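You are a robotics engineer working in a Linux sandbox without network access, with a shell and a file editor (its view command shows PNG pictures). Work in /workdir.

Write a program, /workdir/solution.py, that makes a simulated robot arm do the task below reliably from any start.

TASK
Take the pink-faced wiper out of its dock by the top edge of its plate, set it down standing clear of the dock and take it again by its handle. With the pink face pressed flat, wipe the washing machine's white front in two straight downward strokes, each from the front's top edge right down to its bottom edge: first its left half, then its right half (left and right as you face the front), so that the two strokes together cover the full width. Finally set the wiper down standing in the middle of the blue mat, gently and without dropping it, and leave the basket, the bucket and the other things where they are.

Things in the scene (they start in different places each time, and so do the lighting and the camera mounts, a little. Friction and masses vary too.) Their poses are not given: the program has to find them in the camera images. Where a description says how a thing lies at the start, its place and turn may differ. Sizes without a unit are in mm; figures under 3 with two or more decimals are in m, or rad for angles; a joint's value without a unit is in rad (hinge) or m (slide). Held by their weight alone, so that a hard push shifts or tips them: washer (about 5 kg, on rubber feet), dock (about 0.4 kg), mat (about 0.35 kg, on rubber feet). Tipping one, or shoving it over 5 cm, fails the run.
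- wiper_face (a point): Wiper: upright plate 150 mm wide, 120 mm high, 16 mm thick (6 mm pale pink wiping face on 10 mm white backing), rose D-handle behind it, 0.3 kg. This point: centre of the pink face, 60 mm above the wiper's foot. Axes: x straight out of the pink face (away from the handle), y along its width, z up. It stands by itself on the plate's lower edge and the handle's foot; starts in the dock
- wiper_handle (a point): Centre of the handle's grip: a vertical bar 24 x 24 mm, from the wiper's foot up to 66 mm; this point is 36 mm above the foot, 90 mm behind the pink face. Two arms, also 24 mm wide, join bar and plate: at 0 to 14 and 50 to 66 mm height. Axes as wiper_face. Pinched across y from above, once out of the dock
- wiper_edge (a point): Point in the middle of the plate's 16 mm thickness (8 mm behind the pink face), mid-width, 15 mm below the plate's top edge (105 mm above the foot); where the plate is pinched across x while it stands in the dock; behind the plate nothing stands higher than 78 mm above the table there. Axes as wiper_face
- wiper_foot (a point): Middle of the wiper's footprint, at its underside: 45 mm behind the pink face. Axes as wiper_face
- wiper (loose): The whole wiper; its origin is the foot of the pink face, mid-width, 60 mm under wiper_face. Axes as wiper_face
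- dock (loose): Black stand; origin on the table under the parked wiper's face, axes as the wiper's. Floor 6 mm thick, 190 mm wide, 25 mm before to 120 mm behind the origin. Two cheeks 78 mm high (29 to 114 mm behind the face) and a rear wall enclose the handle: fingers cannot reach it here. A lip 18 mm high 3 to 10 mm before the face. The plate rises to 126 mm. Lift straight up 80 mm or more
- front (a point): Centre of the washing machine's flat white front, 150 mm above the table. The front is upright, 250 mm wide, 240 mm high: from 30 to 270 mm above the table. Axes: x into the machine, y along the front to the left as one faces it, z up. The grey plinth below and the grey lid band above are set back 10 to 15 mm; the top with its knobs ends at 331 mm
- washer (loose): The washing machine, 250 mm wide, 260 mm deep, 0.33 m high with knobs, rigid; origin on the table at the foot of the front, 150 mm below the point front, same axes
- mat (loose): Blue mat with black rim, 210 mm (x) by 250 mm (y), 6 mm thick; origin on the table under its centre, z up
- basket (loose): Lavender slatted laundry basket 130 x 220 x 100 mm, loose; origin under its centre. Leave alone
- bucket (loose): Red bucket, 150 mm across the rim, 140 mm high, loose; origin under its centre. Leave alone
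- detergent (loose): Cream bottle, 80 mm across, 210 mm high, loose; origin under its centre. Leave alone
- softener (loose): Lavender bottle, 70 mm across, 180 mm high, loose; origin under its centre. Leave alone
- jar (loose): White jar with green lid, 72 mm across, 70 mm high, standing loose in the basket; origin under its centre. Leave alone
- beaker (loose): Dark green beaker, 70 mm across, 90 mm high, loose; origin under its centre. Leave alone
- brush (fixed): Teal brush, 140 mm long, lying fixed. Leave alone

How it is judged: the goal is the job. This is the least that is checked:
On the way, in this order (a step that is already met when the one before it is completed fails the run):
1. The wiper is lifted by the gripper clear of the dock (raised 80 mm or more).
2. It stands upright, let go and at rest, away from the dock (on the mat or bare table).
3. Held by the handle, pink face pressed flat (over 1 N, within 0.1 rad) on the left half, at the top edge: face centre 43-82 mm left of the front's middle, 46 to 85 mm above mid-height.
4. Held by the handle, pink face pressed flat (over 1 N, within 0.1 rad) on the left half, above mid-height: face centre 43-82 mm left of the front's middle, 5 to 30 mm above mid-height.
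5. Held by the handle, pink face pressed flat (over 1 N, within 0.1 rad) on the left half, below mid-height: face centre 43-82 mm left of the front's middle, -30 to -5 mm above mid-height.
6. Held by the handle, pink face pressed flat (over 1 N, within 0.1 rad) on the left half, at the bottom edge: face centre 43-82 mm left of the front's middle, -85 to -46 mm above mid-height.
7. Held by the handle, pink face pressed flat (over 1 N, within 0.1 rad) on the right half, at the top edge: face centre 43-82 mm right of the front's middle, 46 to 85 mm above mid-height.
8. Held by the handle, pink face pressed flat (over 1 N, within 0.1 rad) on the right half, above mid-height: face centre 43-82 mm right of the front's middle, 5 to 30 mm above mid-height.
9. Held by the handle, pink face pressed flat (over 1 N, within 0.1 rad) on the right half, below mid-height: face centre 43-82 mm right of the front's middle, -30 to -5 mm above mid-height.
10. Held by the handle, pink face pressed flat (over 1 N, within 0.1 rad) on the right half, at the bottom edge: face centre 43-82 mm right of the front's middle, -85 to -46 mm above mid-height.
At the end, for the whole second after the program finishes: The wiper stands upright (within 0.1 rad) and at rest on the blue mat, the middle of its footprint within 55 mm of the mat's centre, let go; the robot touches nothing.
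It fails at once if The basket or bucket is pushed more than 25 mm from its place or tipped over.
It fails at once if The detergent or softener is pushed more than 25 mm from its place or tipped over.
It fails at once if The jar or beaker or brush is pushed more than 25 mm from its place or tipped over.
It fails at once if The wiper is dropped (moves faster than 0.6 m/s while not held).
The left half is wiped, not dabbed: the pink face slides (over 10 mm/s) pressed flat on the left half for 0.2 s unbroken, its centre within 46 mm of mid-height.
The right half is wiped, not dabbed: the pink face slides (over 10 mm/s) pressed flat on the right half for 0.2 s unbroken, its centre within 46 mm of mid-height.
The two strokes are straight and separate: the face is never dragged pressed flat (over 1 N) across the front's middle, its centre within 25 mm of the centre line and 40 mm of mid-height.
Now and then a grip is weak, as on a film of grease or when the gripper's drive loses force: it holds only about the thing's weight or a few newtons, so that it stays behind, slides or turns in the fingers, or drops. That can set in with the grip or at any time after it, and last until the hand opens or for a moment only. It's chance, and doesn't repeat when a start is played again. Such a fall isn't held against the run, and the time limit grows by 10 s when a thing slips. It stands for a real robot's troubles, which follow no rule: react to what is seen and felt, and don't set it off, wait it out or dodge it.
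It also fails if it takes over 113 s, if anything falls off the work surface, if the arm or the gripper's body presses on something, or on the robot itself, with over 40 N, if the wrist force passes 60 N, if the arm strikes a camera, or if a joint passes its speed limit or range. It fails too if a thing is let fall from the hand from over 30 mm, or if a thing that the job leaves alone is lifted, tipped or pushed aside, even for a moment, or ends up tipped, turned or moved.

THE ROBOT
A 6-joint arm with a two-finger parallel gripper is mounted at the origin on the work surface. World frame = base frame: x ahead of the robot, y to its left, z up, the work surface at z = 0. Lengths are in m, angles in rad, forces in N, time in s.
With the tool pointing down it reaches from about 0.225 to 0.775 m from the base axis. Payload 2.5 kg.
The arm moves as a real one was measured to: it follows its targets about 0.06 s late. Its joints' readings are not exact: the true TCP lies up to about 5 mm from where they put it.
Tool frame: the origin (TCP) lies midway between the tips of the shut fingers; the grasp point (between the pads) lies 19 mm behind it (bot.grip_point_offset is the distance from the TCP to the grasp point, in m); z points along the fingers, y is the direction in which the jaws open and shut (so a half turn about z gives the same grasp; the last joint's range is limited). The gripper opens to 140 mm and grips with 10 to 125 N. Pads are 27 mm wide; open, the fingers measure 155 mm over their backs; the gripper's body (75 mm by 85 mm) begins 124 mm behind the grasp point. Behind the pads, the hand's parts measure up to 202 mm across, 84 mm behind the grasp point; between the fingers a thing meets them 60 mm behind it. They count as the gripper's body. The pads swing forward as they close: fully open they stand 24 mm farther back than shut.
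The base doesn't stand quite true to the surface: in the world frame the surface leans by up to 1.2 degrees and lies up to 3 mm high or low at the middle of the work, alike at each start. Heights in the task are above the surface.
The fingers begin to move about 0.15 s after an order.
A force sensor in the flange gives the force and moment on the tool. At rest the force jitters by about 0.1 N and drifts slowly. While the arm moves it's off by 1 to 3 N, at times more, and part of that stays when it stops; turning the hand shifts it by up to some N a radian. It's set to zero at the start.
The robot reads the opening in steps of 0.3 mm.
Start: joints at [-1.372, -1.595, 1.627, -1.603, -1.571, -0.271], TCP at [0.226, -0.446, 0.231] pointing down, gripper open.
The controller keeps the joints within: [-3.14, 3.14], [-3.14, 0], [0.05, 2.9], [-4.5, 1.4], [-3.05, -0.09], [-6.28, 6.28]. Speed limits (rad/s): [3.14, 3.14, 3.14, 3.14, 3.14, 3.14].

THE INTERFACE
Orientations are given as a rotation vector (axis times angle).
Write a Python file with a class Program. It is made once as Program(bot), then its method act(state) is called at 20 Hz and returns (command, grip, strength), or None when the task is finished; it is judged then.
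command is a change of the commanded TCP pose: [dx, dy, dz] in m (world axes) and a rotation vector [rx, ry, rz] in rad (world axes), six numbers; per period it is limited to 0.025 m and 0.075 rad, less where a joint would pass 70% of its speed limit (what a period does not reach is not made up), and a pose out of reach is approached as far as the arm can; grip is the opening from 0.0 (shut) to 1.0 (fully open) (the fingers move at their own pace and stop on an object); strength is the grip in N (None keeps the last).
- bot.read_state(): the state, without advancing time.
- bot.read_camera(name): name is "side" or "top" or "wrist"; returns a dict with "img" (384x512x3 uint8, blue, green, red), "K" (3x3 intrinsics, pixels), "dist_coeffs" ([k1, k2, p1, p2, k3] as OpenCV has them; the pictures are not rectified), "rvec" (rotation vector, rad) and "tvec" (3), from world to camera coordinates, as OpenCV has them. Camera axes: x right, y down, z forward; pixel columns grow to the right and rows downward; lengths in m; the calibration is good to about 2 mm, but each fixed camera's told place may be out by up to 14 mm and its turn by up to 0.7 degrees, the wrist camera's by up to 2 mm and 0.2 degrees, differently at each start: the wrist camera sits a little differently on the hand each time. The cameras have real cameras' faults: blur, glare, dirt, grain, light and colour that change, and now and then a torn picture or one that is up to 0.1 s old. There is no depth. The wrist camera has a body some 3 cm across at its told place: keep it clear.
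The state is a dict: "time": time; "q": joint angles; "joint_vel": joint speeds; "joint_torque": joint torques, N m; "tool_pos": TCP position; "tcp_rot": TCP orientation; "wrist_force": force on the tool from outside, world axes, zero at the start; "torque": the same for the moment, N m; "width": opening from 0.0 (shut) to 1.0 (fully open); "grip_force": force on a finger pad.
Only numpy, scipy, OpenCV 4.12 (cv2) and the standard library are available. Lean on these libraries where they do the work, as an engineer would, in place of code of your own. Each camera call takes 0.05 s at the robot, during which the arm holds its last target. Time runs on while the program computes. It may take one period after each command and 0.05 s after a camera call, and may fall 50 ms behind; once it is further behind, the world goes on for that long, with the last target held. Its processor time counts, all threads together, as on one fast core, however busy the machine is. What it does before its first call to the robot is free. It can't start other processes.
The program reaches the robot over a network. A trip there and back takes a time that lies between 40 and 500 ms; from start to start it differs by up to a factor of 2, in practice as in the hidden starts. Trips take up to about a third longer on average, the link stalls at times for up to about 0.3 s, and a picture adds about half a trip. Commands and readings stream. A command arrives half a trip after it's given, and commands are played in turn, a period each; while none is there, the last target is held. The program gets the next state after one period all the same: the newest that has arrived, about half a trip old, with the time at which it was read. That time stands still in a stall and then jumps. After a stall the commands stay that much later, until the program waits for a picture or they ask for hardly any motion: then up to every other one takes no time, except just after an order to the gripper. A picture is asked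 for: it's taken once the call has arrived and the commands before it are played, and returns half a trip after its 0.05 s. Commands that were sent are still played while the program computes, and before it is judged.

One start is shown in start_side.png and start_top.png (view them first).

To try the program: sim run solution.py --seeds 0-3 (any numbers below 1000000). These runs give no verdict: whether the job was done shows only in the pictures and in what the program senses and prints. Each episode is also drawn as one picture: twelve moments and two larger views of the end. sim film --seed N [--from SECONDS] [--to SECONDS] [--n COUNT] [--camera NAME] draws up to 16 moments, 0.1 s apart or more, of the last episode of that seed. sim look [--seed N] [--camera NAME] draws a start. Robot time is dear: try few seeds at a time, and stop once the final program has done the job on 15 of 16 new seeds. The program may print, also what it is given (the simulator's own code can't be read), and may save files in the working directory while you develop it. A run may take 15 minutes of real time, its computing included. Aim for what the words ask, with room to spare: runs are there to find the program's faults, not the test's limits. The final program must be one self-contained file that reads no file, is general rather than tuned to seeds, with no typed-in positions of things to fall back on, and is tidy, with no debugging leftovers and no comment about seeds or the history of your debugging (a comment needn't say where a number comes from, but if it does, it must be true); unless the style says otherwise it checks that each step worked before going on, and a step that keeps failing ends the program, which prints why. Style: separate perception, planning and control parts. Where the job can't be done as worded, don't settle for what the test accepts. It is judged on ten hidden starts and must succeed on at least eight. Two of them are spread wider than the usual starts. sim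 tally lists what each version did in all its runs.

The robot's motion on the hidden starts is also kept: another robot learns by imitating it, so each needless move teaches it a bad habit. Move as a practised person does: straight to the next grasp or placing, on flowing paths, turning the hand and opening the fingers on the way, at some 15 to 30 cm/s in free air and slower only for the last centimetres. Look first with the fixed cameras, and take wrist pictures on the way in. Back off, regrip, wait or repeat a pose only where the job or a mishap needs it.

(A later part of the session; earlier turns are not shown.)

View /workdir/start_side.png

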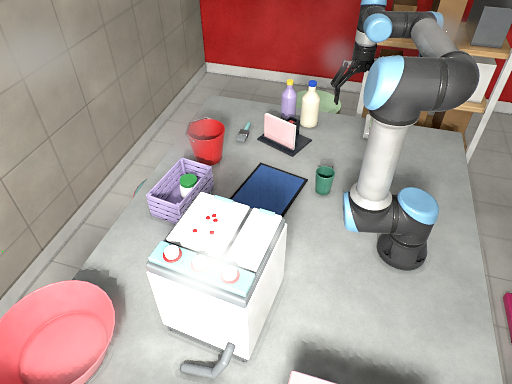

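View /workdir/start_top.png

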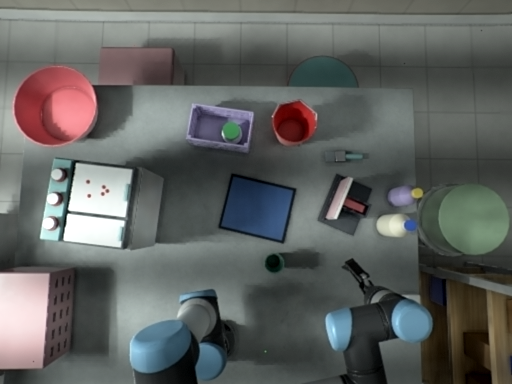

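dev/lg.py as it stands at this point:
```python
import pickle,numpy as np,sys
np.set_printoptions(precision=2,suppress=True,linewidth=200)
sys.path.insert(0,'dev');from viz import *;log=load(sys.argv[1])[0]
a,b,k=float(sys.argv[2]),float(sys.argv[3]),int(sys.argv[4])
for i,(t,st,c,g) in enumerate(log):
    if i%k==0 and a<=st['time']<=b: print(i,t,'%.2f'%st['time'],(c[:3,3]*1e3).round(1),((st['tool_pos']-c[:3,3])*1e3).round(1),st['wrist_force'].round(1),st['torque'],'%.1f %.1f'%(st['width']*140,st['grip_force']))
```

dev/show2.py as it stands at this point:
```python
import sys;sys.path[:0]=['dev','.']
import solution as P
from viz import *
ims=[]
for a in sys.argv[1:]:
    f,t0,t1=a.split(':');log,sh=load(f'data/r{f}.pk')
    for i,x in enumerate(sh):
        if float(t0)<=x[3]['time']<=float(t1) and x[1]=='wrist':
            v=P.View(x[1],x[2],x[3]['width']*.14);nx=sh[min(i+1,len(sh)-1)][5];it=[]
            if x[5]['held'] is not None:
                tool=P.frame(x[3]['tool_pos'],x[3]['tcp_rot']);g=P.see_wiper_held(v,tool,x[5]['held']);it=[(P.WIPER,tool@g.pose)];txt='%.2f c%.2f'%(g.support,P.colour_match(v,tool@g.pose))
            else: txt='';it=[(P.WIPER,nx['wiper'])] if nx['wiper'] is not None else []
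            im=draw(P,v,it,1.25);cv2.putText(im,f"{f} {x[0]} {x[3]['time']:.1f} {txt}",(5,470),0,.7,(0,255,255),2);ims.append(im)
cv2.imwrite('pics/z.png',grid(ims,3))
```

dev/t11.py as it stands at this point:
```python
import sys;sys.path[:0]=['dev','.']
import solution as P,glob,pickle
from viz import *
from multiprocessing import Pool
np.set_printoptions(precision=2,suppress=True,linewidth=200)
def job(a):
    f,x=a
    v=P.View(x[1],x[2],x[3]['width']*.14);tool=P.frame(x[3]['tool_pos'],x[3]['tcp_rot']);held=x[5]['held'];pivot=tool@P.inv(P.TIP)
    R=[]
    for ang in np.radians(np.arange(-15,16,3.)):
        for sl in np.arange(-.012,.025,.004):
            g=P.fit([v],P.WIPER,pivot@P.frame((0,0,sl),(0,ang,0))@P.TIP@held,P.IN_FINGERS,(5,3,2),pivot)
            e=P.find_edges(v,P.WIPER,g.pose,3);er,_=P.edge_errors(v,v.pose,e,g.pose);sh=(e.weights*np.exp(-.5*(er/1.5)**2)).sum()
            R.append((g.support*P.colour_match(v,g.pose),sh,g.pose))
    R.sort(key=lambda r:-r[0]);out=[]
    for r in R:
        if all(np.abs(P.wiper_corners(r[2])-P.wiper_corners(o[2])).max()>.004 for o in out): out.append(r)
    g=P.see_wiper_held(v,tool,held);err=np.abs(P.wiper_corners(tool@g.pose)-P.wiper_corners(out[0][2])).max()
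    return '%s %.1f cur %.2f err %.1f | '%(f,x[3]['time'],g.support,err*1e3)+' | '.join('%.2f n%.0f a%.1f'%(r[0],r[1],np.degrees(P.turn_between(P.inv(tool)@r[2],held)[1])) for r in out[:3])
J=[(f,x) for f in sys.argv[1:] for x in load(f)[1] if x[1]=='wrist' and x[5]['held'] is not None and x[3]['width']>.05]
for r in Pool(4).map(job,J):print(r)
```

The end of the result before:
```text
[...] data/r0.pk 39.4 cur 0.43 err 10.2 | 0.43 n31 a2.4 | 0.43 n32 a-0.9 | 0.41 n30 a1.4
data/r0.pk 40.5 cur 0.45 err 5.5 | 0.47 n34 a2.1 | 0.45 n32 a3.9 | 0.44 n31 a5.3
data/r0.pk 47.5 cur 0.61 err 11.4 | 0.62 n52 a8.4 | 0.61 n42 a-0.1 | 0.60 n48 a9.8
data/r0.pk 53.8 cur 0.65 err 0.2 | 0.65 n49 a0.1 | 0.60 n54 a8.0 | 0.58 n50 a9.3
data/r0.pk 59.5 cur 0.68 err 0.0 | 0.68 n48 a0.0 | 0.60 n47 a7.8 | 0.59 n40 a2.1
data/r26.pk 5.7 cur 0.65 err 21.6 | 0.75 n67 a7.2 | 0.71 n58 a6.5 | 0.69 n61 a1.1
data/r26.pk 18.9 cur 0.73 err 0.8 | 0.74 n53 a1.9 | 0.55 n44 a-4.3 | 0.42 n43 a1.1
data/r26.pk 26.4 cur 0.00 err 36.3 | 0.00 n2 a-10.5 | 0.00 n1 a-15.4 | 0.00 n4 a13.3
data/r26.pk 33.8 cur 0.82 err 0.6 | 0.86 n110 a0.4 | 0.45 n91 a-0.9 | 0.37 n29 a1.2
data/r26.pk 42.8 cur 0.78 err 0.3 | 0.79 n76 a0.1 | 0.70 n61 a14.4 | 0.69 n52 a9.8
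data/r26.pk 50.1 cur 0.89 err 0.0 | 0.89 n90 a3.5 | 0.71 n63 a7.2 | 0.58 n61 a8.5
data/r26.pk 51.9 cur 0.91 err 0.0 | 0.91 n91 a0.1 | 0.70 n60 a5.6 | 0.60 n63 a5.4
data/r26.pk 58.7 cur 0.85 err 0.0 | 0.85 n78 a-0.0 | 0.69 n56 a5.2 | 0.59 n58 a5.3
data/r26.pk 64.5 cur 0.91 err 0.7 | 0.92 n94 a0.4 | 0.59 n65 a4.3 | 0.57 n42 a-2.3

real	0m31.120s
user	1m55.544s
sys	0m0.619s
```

```bash
cd /workdir && cat >> dev/viz.py <<'E'
def patchy(P,view,pose):
    outline = view.project(P.wiper_corners(pose))
    lo, hi = np.maximum(outline.min(0) - 12, 0), np.minimum(outline.max(0) + 12, view.mask.shape[::-1])
    pixels = np.stack(np.meshgrid(*np.linspace(lo, hi, 80).T), -1).reshape(-1, 2)
    pixels = pixels[P.sample(view.mask, pixels[None])[0] > 0]
    to_wiper = P.inv(pose) @ view.pose
    rays = np.c_[(pixels - view.K[:2, 2]) / view.K.diagonal()[:2], np.ones(len(pixels))]
    _, box, axis = P.WIPER.cast(to_wiper[:3, 3], P.apply(to_wiper, rays))
    o=P.opponent(P.sample(view.bgr, pixels[None])[0]);pl=(box==0)|(box==1);bad=0
    for a in range(3):
        m=pl&(axis==a)
        if m.any(): bad+=np.minimum(((o[m,0]-np.median(o[m,0]))/.2)**2,1).sum()
    return bad/max(pl.sum(),1)
E
sed -i "s/'%.2f n%.0f a%.1f'%(r\[0\],r\[1\],/'%.2f u%.2f a%.1f'%(r[0],patchy(P,v,r[2]),/; s/out\[:3\]/out[:4]/" dev/t11.py; python3 dev/t11.py data/r23.pk data/r24.pk data/r27.pk data/r0.pk data/r26.pk
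```

```text
data/r23.pk 7.7 cur 0.64 err 0.3 | 0.66 u0.11 a2.4 | 0.50 u0.11 a-4.0 | 0.49 u0.11 a5.9 | 0.42 u0.11 a7.8
data/r23.pk 15.6 cur 0.81 err 0.1 | 0.81 u0.12 a0.5 | 0.60 u0.25 a7.8 | 0.60 u0.42 a7.9 | 0.48 u0.38 a6.0
data/r23.pk 22.3 cur 0.86 err 0.2 | 0.86 u0.18 a-0.0 | 0.61 u0.33 a7.4 | 0.60 u0.49 a7.6 | 0.59 u0.44 a2.1
data/r23.pk 28.1 cur 0.81 err 0.1 | 0.82 u0.12 a0.0 | 0.59 u0.20 a-2.5 | 0.57 u0.39 a7.6 | 0.55 u0.39 a9.2
data/r24.pk 6.9 cur 0.64 err 0.1 | 0.64 u0.11 a2.5 | 0.48 u0.10 a5.6 | 0.46 u0.09 a-3.0 | 0.43 u0.11 a5.9
data/r24.pk 15.4 cur 0.69 err 0.0 | 0.69 u0.13 a-0.1 | 0.60 u0.41 a7.9 | 0.50 u0.15 a-2.7 | 0.47 u0.44 a12.1
data/r24.pk 20.1 cur 0.63 err 10.7 | 0.71 u0.03 a7.7 | 0.68 u0.00 a3.2 | 0.63 u0.00 a0.9 | 0.57 u0.00 a-16.6
data/r24.pk 21.7 cur 0.59 err 0.4 | 0.60 u0.00 a-4.6 | 0.59 u0.04 a-0.2 | 0.56 u0.00 a-6.2 | 0.54 u0.00 a-6.5
data/r24.pk 29.1 cur 0.58 err 11.3 | 0.60 u0.11 a1.9 | 0.58 u0.37 a8.6 | 0.54 u0.33 a3.9 | 0.54 u0.32 a4.9
data/r24.pk 35.1 cur 0.60 err 0.1 | 0.60 u0.30 a-0.2 | 0.60 u0.29 a1.4 | 0.56 u0.13 a-8.3 | 0.55 u0.11 a-6.9
data/r24.pk 42.2 cur 0.70 err 0.1 | 0.70 u0.08 a-6.6 | 0.59 u0.31 a-0.1 | 0.55 u0.28 a-4.5 | 0.54 u0.28 a-3.5
data/r27.pk 8.1 cur 0.67 err 1.4 | 0.68 u0.14 a1.0 | 0.51 u0.21 a-3.7 | 0.46 u0.16 a0.3 | 0.45 u0.21 a-2.8
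data/r27.pk 16.9 cur 0.91 err 0.0 | 0.91 u0.12 a0.3 | 0.74 u0.15 a3.6 | 0.61 u0.26 a9.6 | 0.61 u0.41 a8.3
data/r27.pk 23.9 cur 0.94 err 0.0 | 0.94 u0.12 a0.0 | 0.62 u0.27 a-2.5 | 0.61 u0.42 a9.3 | 0.59 u0.39 a2.1
data/r27.pk 28.1 cur 0.81 err 47.7 | 0.38 u0.30 a6.6 | 0.38 u0.30 a8.7 | 0.37 u0.49 a-16.0 | 0.35 u0.29 a12.1
data/r27.pk 36.5 cur 0.94 err 0.0 | 0.94 u0.16 a3.8 | 0.78 u0.22 a8.0 | 0.69 u0.17 a4.9 | 0.62 u0.39 a9.3
data/r27.pk 42.8 cur 0.93 err 0.0 | 0.93 u0.22 a0.1 | 0.82 u0.25 a-1.6 | 0.78 u0.26 a3.9 | 0.65 u0.28 a6.3
data/r0.pk 11.6 cur 0.55 err 3.2 | 0.57 u0.10 a-0.7 | 0.55 u0.09 a2.0 | 0.52 u0.09 a0.4 | 0.46 u0.09 a3.8
data/r0.pk 19.6 cur 0.67 err 0.0 | 0.68 u0.02 a4.8 | 0.59 u0.05 a6.6 | 0.55 u0.01 a2.2 | 0.52 u0.01 a-16.8
data/r0.pk 20.6 cur 0.83 err 8.9 | 0.53 u0.03 a36.6 | 0.35 u0.05 a26.1 | 0.32 u0.06 a28.2 | 0.31 u0.06 a20.0
data/r0.pk 29.9 cur 0.86 err 0.1 | 0.87 u0.00 a-0.1 | 0.82 u0.00 a-0.1 | 0.74 u0.00 a1.0 | 0.59 u0.01 a1.4
data/r0.pk 38.1 cur 0.44 err 0.2 | 0.44 u0.01 a-0.7 | 0.44 u0.01 a2.4 | 0.38 u0.02 a-2.0 | 0.37 u0.03 a-4.6
data/r0.pk 38.7 cur 0.43 err 0.1 | 0.43 u0.01 a-0.8 | 0.42 u0.01 a1.9 | 0.38 u0.03 a-4.6 | 0.33 u0.03 a5.1
data/r0.pk 39.4 cur 0.43 err 10.2 | 0.43 u0.01 a2.4 | 0.43 u0.01 a-0.9 | 0.41 u0.01 a1.4 | 0.36 u0.03 a-4.8
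data/r0.pk 40.5 cur 0.45 err 5.5 | 0.47 u0.01 a2.1 | 0.45 u0.01 a3.9 | 0.44 u0.01 a5.3 | 0.40 u0.01 a1.0
data/r0.pk 47.5 cur 0.61 err 11.4 | 0.62 u0.12 a8.4 | 0.61 u0.04 a-0.1 | 0.60 u0.12 a9.8 | 0.48 u0.14 a13.3
data/r0.pk 53.8 cur 0.65 err 0.2 | 0.65 u0.06 a0.1 | 0.60 u0.19 a8.0 | 0.58 u0.19 a9.3 | 0.56 u0.14 a2.2
data/r0.pk 59.5 cur 0.68 err 0.0 | 0.68 u0.00 a0.0 | 0.60 u0.07 a7.8 | 0.59 u0.02 a2.1 | 0.52 u0.01 a-16.8
data/r26.pk 5.7 cur 0.65 err 21.6 | 0.75 u0.24 a7.2 | 0.71 u0.23 a6.5 | 0.69 u0.20 a1.1 | 0.65 u0.24 a3.0
data/r26.pk 18.9 cur 0.73 err 0.8 | 0.74 u0.17 a1.9 | 0.55 u0.17 a-4.3 | 0.42 u0.18 a1.1 | 0.41 u0.16 a-0.6
data/r26.pk 26.4 cur 0.00 err 36.3 | 0.00 u0.58 a-10.5 | 0.00 u0.67 a-15.4 | 0.00 u0.40 a13.3 | 0.00 u0.40 a14.0
data/r26.pk 33.8 cur 0.82 err 0.6 | 0.86 u0.41 a0.4 | 0.45 u0.39 a-0.9 | 0.37 u0.41 a1.2 | 0.32 u0.45 a0.2
data/r26.pk 42.8 cur 0.78 err 0.3 | 0.79 u0.14 a0.1 | 0.70 u0.23 a14.4 | 0.69 u0.19 a9.8 | 0.63 u0.19 a2.0
data/r26.pk 50.1 cur 0.89 err 0.0 | 0.89 u0.48 a3.5 | 0.71 u0.50 a7.2 | 0.58 u0.64 a8.5 | 0.57 u0.61 a5.2
data/r26.pk 51.9 cur 0.91 err 0.0 | 0.91 u0.48 a0.1 | 0.70 u0.52 a5.6 | 0.60 u0.67 a5.4 | 0.54 u0.53 a9.8
data/r26.pk 58.7 cur 0.85 err 0.0 | 0.85 u0.48 a-0.0 | 0.69 u0.51 a5.2 | 0.59 u0.63 a5.3 | 0.51 u0.63 a-3.3
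data/r26.pk 64.5 cur 0.91 err 0.7 | 0.92 u0.49 a0.4 | 0.59 u0.68 a4.3 | 0.57 u0.61 a-2.3 | 0.53 u0.61 a-5.8
```

```bash
cd /workdir && python3 dev/lg.py data/r26.pk 4.2 13.2 3; python3 dev/lg.py data/r26.pk 25 27.3 2;python3 dev/lg.py data/r26.pk 48.8 50.3 2; python3 dev/lg.py data/r26.pk 66.2 67.3 1; python3 dev/show2.py 26:5:6 26:26:39 25:6:16 27:8:9
```

View /workdir/pics/z.png

```text
57 close 4.24 [ 552.4 -298.3   96. ] [-0.2  0.4 13.3] [ 1.   1.1 -2.5] [ 0.02 -0.03 -0.02] 54.0 0.0
60 close 4.41 [ 552.4 -298.3   96. ] [-0.2  0.1  0.8] [ 0.   1.  -0.2] [ 0.02 -0.02 -0.03] 54.0 0.0
63 close 4.53 [ 552.4 -298.3   96. ] [-0.1  0.  -0.1] [0.5 1.4 0.3] [ 0.03 -0.02 -0.06] 54.0 0.0
66 close 4.67 [ 552.4 -298.3   96. ] [-0.  0. -0.] [0.7 1.1 0.2] [ 0.03 -0.   -0.05] 37.8 0.0
69 set_down 4.83 [ 552.4 -298.3   98.1] [ 0.1 -0.1 -2. ] [0.5 1.7 0.9] [ 0.08 -0.08 -0.02] 14.5 40.9
72 set_down 5.01 [ 552.4 -298.1  110.7] [  0.1  -0.2 -14.6] [0.8 1.6 0.5] [ 0.03 -0.09 -0.03] 14.5 40.9
75 set_down 5.11 [ 552.4 -298.   125.1] [  0.   -0.3 -29. ] [ 0.5  1.3 -2.7] [-0.08 -0.09 -0.04] 15.3 18.6
78 touch 5.30 [ 552.3 -297.9  124.9] [ -0.1  -0.1 -20.8] [ 0.2  0.  -4. ] [-0.01 -0.08 -0.01] 15.3 14.9
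81 touch 5.82 [ 550.2 -296.2  120.1] [ 2.2 -1.9  5.2] [0.7 0.4 0.9] [-0.21 -0.16 -0.06] 14.5 17.6
84 touch 5.97 [ 548.4 -294.6  115.7] [ 4.1 -3.5  9.6] [0.6 0.4 1.5] [-0.16 -0.11 -0.04] 14.5 17.7
87 touch 6.12 [ 548.3 -294.6  114.8] [ 3.3 -2.9  8.2] [0.7 0.1 1.3] [-0.12 -0.14 -0.03] 14.5 20.5
90 touch 6.28 [ 548.3 -294.6  114.1] [ 0.5 -0.4  2.8] [-0.3  0.2  2.3] [-0.1   0.04 -0.01] 14.5 24.8
93 touch 6.45 [ 548.3 -294.6  113.9] [ 0.  -0.1  1.5] [0.7 0.8 1.6] [ 0.03  0.1  -0.04] 14.8 18.0
96 touch 6.58 [ 548.3 -294.6  112.9] [ 0.1 -0.1  1.5] [0.4 0.7 1.8] [ 0.03  0.07 -0.03] 15.1 17.9
99 touch 6.72 [ 548.3 -294.6  112.8] [ 0.1 -0.1  1.5] [-0.1  0.7  1.8] [ 0.08  0.15 -0.03] 15.1 17.9
102 touch 6.89 [ 548.3 -294.6  111.9] [ 0.1 -0.1  1.5] [0.2 1.  1.8] [ 0.03  0.1  -0.04] 15.1 17.9
105 touch 7.05 [ 548.3 -294.6  111.4] [ 0.1 -0.1  1.5] [0.3 0.4 1.9] [ 0.03  0.11 -0.03] 15.1 17.9
108 touch 7.19 [ 548.3 -294.6  111.1] [ 0.1 -0.1  1.5] [0.2 0.6 2.3] [ 0.04  0.11 -0.02] 15.1 17.9
111 touch 7.32 [ 548.3 -294.7  110.3] [ 0.1 -0.1  1.5] [ 0.4 -0.2  1.1] [0.   0.07 0.01] 15.1 17.9
114 touch 7.50 [ 548.3 -294.7  109.9] [ 0.1 -0.1  1.5] [ 0.2 -0.3  2. ] [0.03 0.12 0.  ] 15.1 17.9
117 touch 7.64 [ 548.3 -294.7  109.3] [ 0.1 -0.1  1.5] [1.1 0.1 2.1] [ 0.01  0.08 -0.03] 15.1 17.9
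120 touch 7.75 [ 548.3 -294.7  108.8] [ 0.1 -0.1  1.5] [0.2 0.3 1.8] [ 0.02  0.09 -0.03] 15.1 17.9
123 touch 7.92 [ 548.3 -294.7  108.2] [ 0.1 -0.1  1.5] [0.6 1.1 1.9] [ 0.03  0.11 -0.05] 15.1 17.9
126 touch 8.07 [ 548.3 -294.7  107.6] [ 0.1 -0.1  1.5] [1.  0.5 1.5] [ 0.02  0.07 -0.04] 15.1 17.9
129 touch 8.24 [ 548.3 -294.7  107. ] [ 0.1 -0.1  1.5] [0.5 0.4 1.7] [-0.    0.08 -0.03] 15.1 17.9
132 touch 8.38 [ 548.3 -294.7  106.7] [ 0.1 -0.1  1.5] [-0.1  0.4  1.6] [ 0.02  0.11 -0.02] 15.1 17.9
135 touch 8.55 [ 548.3 -294.7  105.9] [ 0.1 -0.1  1.5] [0.8 0.7 1.6] [ 0.01  0.08 -0.03] 15.1 17.9
138 touch 8.69 [ 548.3 -294.7  105.5] [ 0.1 -0.1  1.5] [-0.1  0.3  1.7] [ 0.03  0.1  -0.02] 15.1 17.9
141 touch 8.82 [ 548.3 -294.7  105. ] [ 0.1 -0.1  1.5] [ 0.  -0.5  1.5] [ 0.01  0.09 -0.01] 15.1 17.9
144 touch 8.98 [ 548.3 -294.7  104.2] [ 0.1 -0.1  1.5] [0.1 0.5 1.4] [ 0.    0.09 -0.03] 15.1 17.9
147 touch 9.12 [ 548.3 -294.7  104. ] [ 0.1 -0.1  1.5] [-0.3  0.2  1.6] [ 0.02  0.11 -0.03] 15.1 17.9
150 touch 9.28 [ 548.3 -294.7  103.1] [ 0.1 -0.1  1.5] [-0.3  0.3  1.5] [ 0.01  0.08 -0.03] 15.1 17.9
153 touch 9.45 [ 548.3 -294.7  102.7] [ 0.1 -0.1  1.5] [0.2 0.3 2. ] [ 0.04  0.11 -0.03] 15.1 17.9
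156 touch 9.56 [ 548.3 -294.8  102.3] [ 0.1 -0.1  1.5] [0.3 0.5 1.7] [ 0.04  0.06 -0.03] 15.3 17.9
159 touch 9.73 [ 548.3 -294.8  101.5] [ 0.1 -0.1  1.5] [0.9 0.7 2. ] [ 0.05  0.07 -0.04] 15.3 17.9
162 touch 9.90 [ 548.3 -294.8  101.2] [ 0.1 -0.1  1.5] [0.6 0.9 2.3] [ 0.06  0.09 -0.05] 15.3 17.9
165 touch 10.05 [ 548.3 -294.8  100.3] [ 0.1 -0.1  1.5] [0.4 0.8 1.7] [ 0.05  0.05 -0.04] 15.3 17.9
168 touch 10.19 [ 548.3 -294.8  100. ] [ 0.1 -0.1  1.5] [0.3 0.2 1.9] [ 0.06  0.08 -0.02] 15.3 17.9
171 touch 10.33 [ 548.3 -294.8   99.4] [ 0.1 -0.1  1.5] [0.6 0.3 1.6] [ 0.06  0.04 -0.04] 15.3 17.9
174 touch 10.47 [ 548.3 -294.8   98.8] [ 0.1 -0.1  1.5] [0.7 0.7 1.7] [ 0.08  0.05 -0.05] 15.3 17.9
177 touch 10.64 [ 548.3 -294.8   98.4] [ 0.1 -0.1  1.5] [0.6 1.2 2.2] [ 0.08  0.06 -0.06] 15.3 17.9
180 touch 10.77 [ 548.3 -294.8   97.7] [ 0.1 -0.   1.5] [0.6 1.3 1.5] [ 0.08  0.02 -0.07] 15.3 17.9
183 touch 10.94 [ 548.3 -294.8   97.1] [ 0.1 -0.1  1.5] [0.2 0.9 1.8] [ 0.09  0.03 -0.07] 15.3 17.9
186 touch 11.09 [ 548.3 -294.8   96.5] [ 0.1 -0.   1.5] [1.  1.  1.8] [ 0.09  0.03 -0.07] 15.3 17.9
189 touch 11.24 [ 548.3 -294.8   96.2] [ 0.1 -0.1  1.5] [0.8 1.6 1.8] [ 0.12  0.04 -0.06] 15.3 17.9
192 touch 11.38 [ 548.3 -294.8   95.6] [ 0.1 -0.   1.5] [0.9 1.  0.8] [ 0.1  -0.01 -0.05] 15.3 17.9
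195 touch 11.52 [ 548.3 -294.8   95. ] [ 0.1 -0.   1.5] [0.5 0.5 1.2] [ 0.1  -0.01 -0.02] 15.3 17.9
198 touch 11.69 [ 548.3 -294.9   94.4] [ 0.1 -0.   1.5] [0.7 0.7 1.5] [ 0.13  0.01 -0.02] 15.3 17.9
201 touch 11.84 [ 548.3 -294.9   93.8] [ 0.1 -0.   1.5] [0.2 0.5 1.1] [ 0.12 -0.02 -0.02] 15.3 17.9
204 touch 11.86 [ 548.3 -294.9   93.7] [ 0.1 -0.   1.5] [0.4 0.3 1.2] [ 0.11 -0.02 -0.01] 15.3 17.9
207 touch 12.13 [ 548.3 -294.9   92.9] [ 0.1 -0.   1.5] [0.4 0.2 0.8] [ 0.11 -0.04 -0.02] 15.3 17.9
210 touch 12.28 [ 548.3 -294.9   92.6] [ 0.1 -0.   1.5] [0.7 0.7 0.8] [ 0.12 -0.04 -0.02] 15.3 17.9
213 touch 12.45 [ 548.3 -294.9   91.7] [ 0.1 -0.   1.5] [0.8 0.9 1.5] [ 0.12 -0.07 -0.03] 15.3 17.9
216 touch 12.56 [ 548.3 -294.9   91.6] [ 0.1 -0.   1.3] [0.8 0.7 1.3] [ 0.15 -0.01 -0.04] 15.3 17.9
219 touch 12.74 [ 548.3 -294.9   92. ] [ 0.1 -0.   0. ] [0.8 1.3 2.1] [ 0.15 -0.03 -0.05] 15.3 17.9
222 touch 12.88 [ 548.3 -294.9   92. ] [ 0.1 -0.  -0.3] [0.5 0.8 1.9] [ 0.17  0.01 -0.04] 15.3 17.9
225 pick_up 13.05 [ 548.3 -294.8   93.9] [ 0.1 -0.1 -2.1] [ 0.6  0.6 -1. ] [0.02 0.03 0.  ] 15.3 17.6
228 pick_up 13.14 [ 547.6 -294.1  108.7] [  0.7  -0.7 -16.8] [0.2 0.4 0.6] [ 0.06  0.15 -0.02] 16.2 0.6
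442 wipe 25.01 [478.4 -49.9  76.9] [ -2.1 -13.  -51.8] [ 0.4  0.5 -3.1] [-1.03 -0.28  0.02] 22.2 77.9
444 wipe 25.12 [481.  -35.   96.7] [ -5.2 -27.8 -65.5] [-1.2  2.8 -4.5] [-1.04 -0.24  0.04] 22.2 77.9
446 wipe 25.23 [484.  -18.3 115.1] [ -8.1 -43.7 -71. ] [-3.   0.6 -5.2] [-1.18 -0.19 -0.01] 22.2 77.9
448 wipe 25.30 [487.1  -0.9 132.7] [-10.6 -58.  -74.8] [-0.7  0.7 -3. ] [-1.13 -0.21  0.04] 22.2 78.0
450 wipe 25.41 [490.3  16.4 149.4] [-11.4 -63.8 -69. ] [ 0.4  0.4 -4.8] [-1.05 -0.2  -0.  ] 22.2 78.0
452 wipe 25.52 [492.8  30.6 162.8] [-11.  -61.3 -61.2] [-1.4  1.5 -3.7] [-0.97 -0.2   0.03] 22.2 78.0
454 wipe 25.62 [494.5  39.8 171.4] [ -9.6 -53.5 -51.7] [-1.4  2.  -3.2] [-0.96 -0.18  0.01] 22.2 78.0
456 wipe 25.70 [495.1  43.2 174.6] [ -7.6 -42.3 -40.2] [-0.7  1.  -2.9] [-0.73 -0.02  0.12] 23.8 3.4
458 check_held 25.77 [495.1  43.2 174.6] [ -5.3 -29.3 -27.7] [-1.3  1.5 -1.5] [-0.26 -0.01  0.01] 23.8 2.7
460 check_held 26.67 [495.1  43.2 174.6] [-0.  0. -0.] [-0.9  1.2  0.2] [-0.51 -0.12  0.01] 23.8 0.0
462 find_wiper 27.14 [495.4  41.8 175.4] [-0.4  1.4 -0.8] [-1.   1.2 -0. ] [-0.5  -0.14  0.01] 0.0 0.0
464 find_wiper 27.23 [497.1  35.  179.4] [-2.   8.2 -4.8] [-0.8  1.3  0.3] [-0.51 -0.13  0.02] 0.0 0.0
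828 close 48.83 [475.5 -65.5  24.4] [-0.1 -0.1  0.5] [-1.2  0.4  0.8] [-0.54 -0.14 -0.02] 61.9 0.0
830 close 48.92 [475.5 -65.5  24.4] [-0.1  0.1 -0.1] [-0.9  1.   0.5] [-0.53 -0.13 -0.01] 61.9 0.0
832 close 49.04 [475.5 -65.5  24.4] [-0.  0. -0.] [-1.   0.9  0.4] [-0.53 -0.14 -0.02] 50.1 0.0
834 wipe 49.17 [475.5 -65.5  24.7] [ 0.2 -0.1 -0.1] [-4.2  0.8  7.8] [0.31 0.93 0.13] 22.2 77.8
836 wipe 49.24 [475.5 -65.5  28.5] [ 0.2 -0.1 -3.8] [-1.6  0.7  4.6] [-0.07  0.23 -0.05] 22.2 77.8
838 wipe 49.37 [475.5 -65.3  39. ] [  0.3  -0.3 -14.3] [-1.5  0.7  4.8] [-0.09  0.2  -0.07] 22.2 78.2
840 wipe 49.47 [475.6 -64.1  51.5] [  0.1  -1.5 -26.9] [-0.1  0.8  1.3] [-0.34 -0.22 -0.19] 22.7 52.8
842 check_held 49.56 [475.7 -63.9  53.5] [ -0.1  -1.6 -28.3] [-0.4  1.4 -2.5] [-0.43 -0.32 -0.2 ] 22.7 48.2
844 wipe 49.66 [475.7 -63.7  53.7] [ -0.5  -1.5 -23.7] [-1.1  1.7 -3.1] [-0.41 -0.07 -0.05] 22.7 46.7
846 wipe 50.25 [476.1 -61.2  56.5] [-0.6 -2.7 -3.2] [-0.4  1.1 -3.3] [-0.96 -0.21  0.02] 21.9 81.6
1140 touch 66.25 [475.2 -63.   25.1] [-0.1 -0.   1.2] [-1.5  0.9 -3.1] [-1.12 -0.26 -0.02] 21.9 81.7
1141 touch 66.30 [475.2 -63.   24.7] [-0.1 -0.   1.4] [-1.  -0.1 -1.7] [-1.11 -0.16  0.03] 21.9 81.9
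1142 touch 66.35 [475.2 -63.   24.6] [-0.1 -0.   1.5] [-1.5  0.5 -0.3] [-0.9   0.04  0.07] 21.9 82.0
1143 touch 66.40 [475.2 -63.   24.6] [-0.1 -0.1  1.5] [-2.2  0.5  0.5] [-0.83  0.14  0.1 ] 21.9 82.1
1144 touch 66.45 [475.2 -63.   26. ] [-0.1 -0.1  0. ] [-2.9  0.9  4. ] [-0.42  0.58  0.23] 21.9 82.5
1145 touch 66.49 [475.2 -63.   26. ] [-0.  -0.1 -0.1] [-4.8  0.3 11. ] [0.25 1.37 0.44] 21.9 83.2
1146 touch 66.53 [475.2 -63.   26. ] [ 0.  -0.1 -0.2] [-6.4  0.1 16.3] [0.78 2.03 0.61] 21.9 83.7
1147 touch 66.58 [475.2 -63.   26. ] [ 0.1 -0.2 -0.3] [-8.9 -0.  24.2] [1.55 2.98 0.88] 21.9 84.5
1148 touch 66.64 [475.2 -63.   26. ] [ 0.1 -0.2 -0.3] [-10.6  -0.2  28.8] [2.12 3.66 1.08] 21.9 85.0
1149 pick_up 66.69 [475.2 -63.2  26.6] [ 0.1 -0.  -0.9] [-10.7  -0.2  29.4] [2.15 3.72 1.08] 21.9 85.0
1150 pick_up 66.74 [475.3 -63.6  27.9] [-0.1  0.5 -1.9] [-6.   1.8  8.1] [0.31 1.52 0.47] 21.9 82.8
1151 pick_up 66.79 [475.4 -63.9  28.6] [-0.3  0.8 -2.5] [-2.2  1.7 -1.9] [-0.85  0.09  0.07] 21.9 81.8
1152 pick_up 66.84 [475.4 -64.   29. ] [-0.3  1.  -2.9] [-1.6  0.6 -1.6] [-0.9  -0.2  -0.04] 24.1 3.5
1153 find_wiper 66.87 [475.4 -64.3  29.7] [-0.3  1.2 -3.6] [-1.7  1.3 -0.5] [-0.6  -0.13 -0.02] 29.9 0.0
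1154 find_wiper 66.92 [475.6 -64.8  31.1] [-0.4  1.8 -5.1] [-1.7  1.5 -0. ] [-0.6  -0.12 -0.01] 42.2 0.0
1155 find_wiper 67.00 [475.8 -65.8  34. ] [-0.7  2.8 -7.9] [-2.   1.4 -0.3] [-0.6  -0.11 -0.01] 61.1 0.0
1156 find_wiper 67.04 [476.1 -67.3  38.3] [ -1.    4.1 -11.7] [-1.9  1.3 -0.9] [-0.59 -0.1  -0.02] 61.9 0.0
1157 find_wiper 67.09 [476.7 -69.5  44.7] [ -1.5   6.  -17.2] [-1.2  0.8 -0.5] [-0.6  -0.12  0.  ] 61.9 0.0
1158 find_wiper 67.12 [477.3 -72.4  53.2] [ -2.    8.6 -25. ] [-1.6  1.6 -0.2] [-0.58 -0.12  0.01] 61.9 0.0
1159 find_wiper 67.15 [478.2 -76.   63.5] [ -2.8  12.1 -35. ] [-1.7  2.  -0.4] [-0.57 -0.11  0.01] 61.9 0.0
1160 find_wiper 67.20 [479.1 -80.1  75.5] [ -3.7  16.  -46.4] [-1.7  1.7 -0.7] [-0.59 -0.11  0.  ] 61.9 0.0
1161 find_wiper 67.28 [480.2 -84.5  88.3] [ -4.8  20.  -57.8] [-1.4  1.8 -1.4] [-0.58 -0.15  0.01] 61.9 0.0
```

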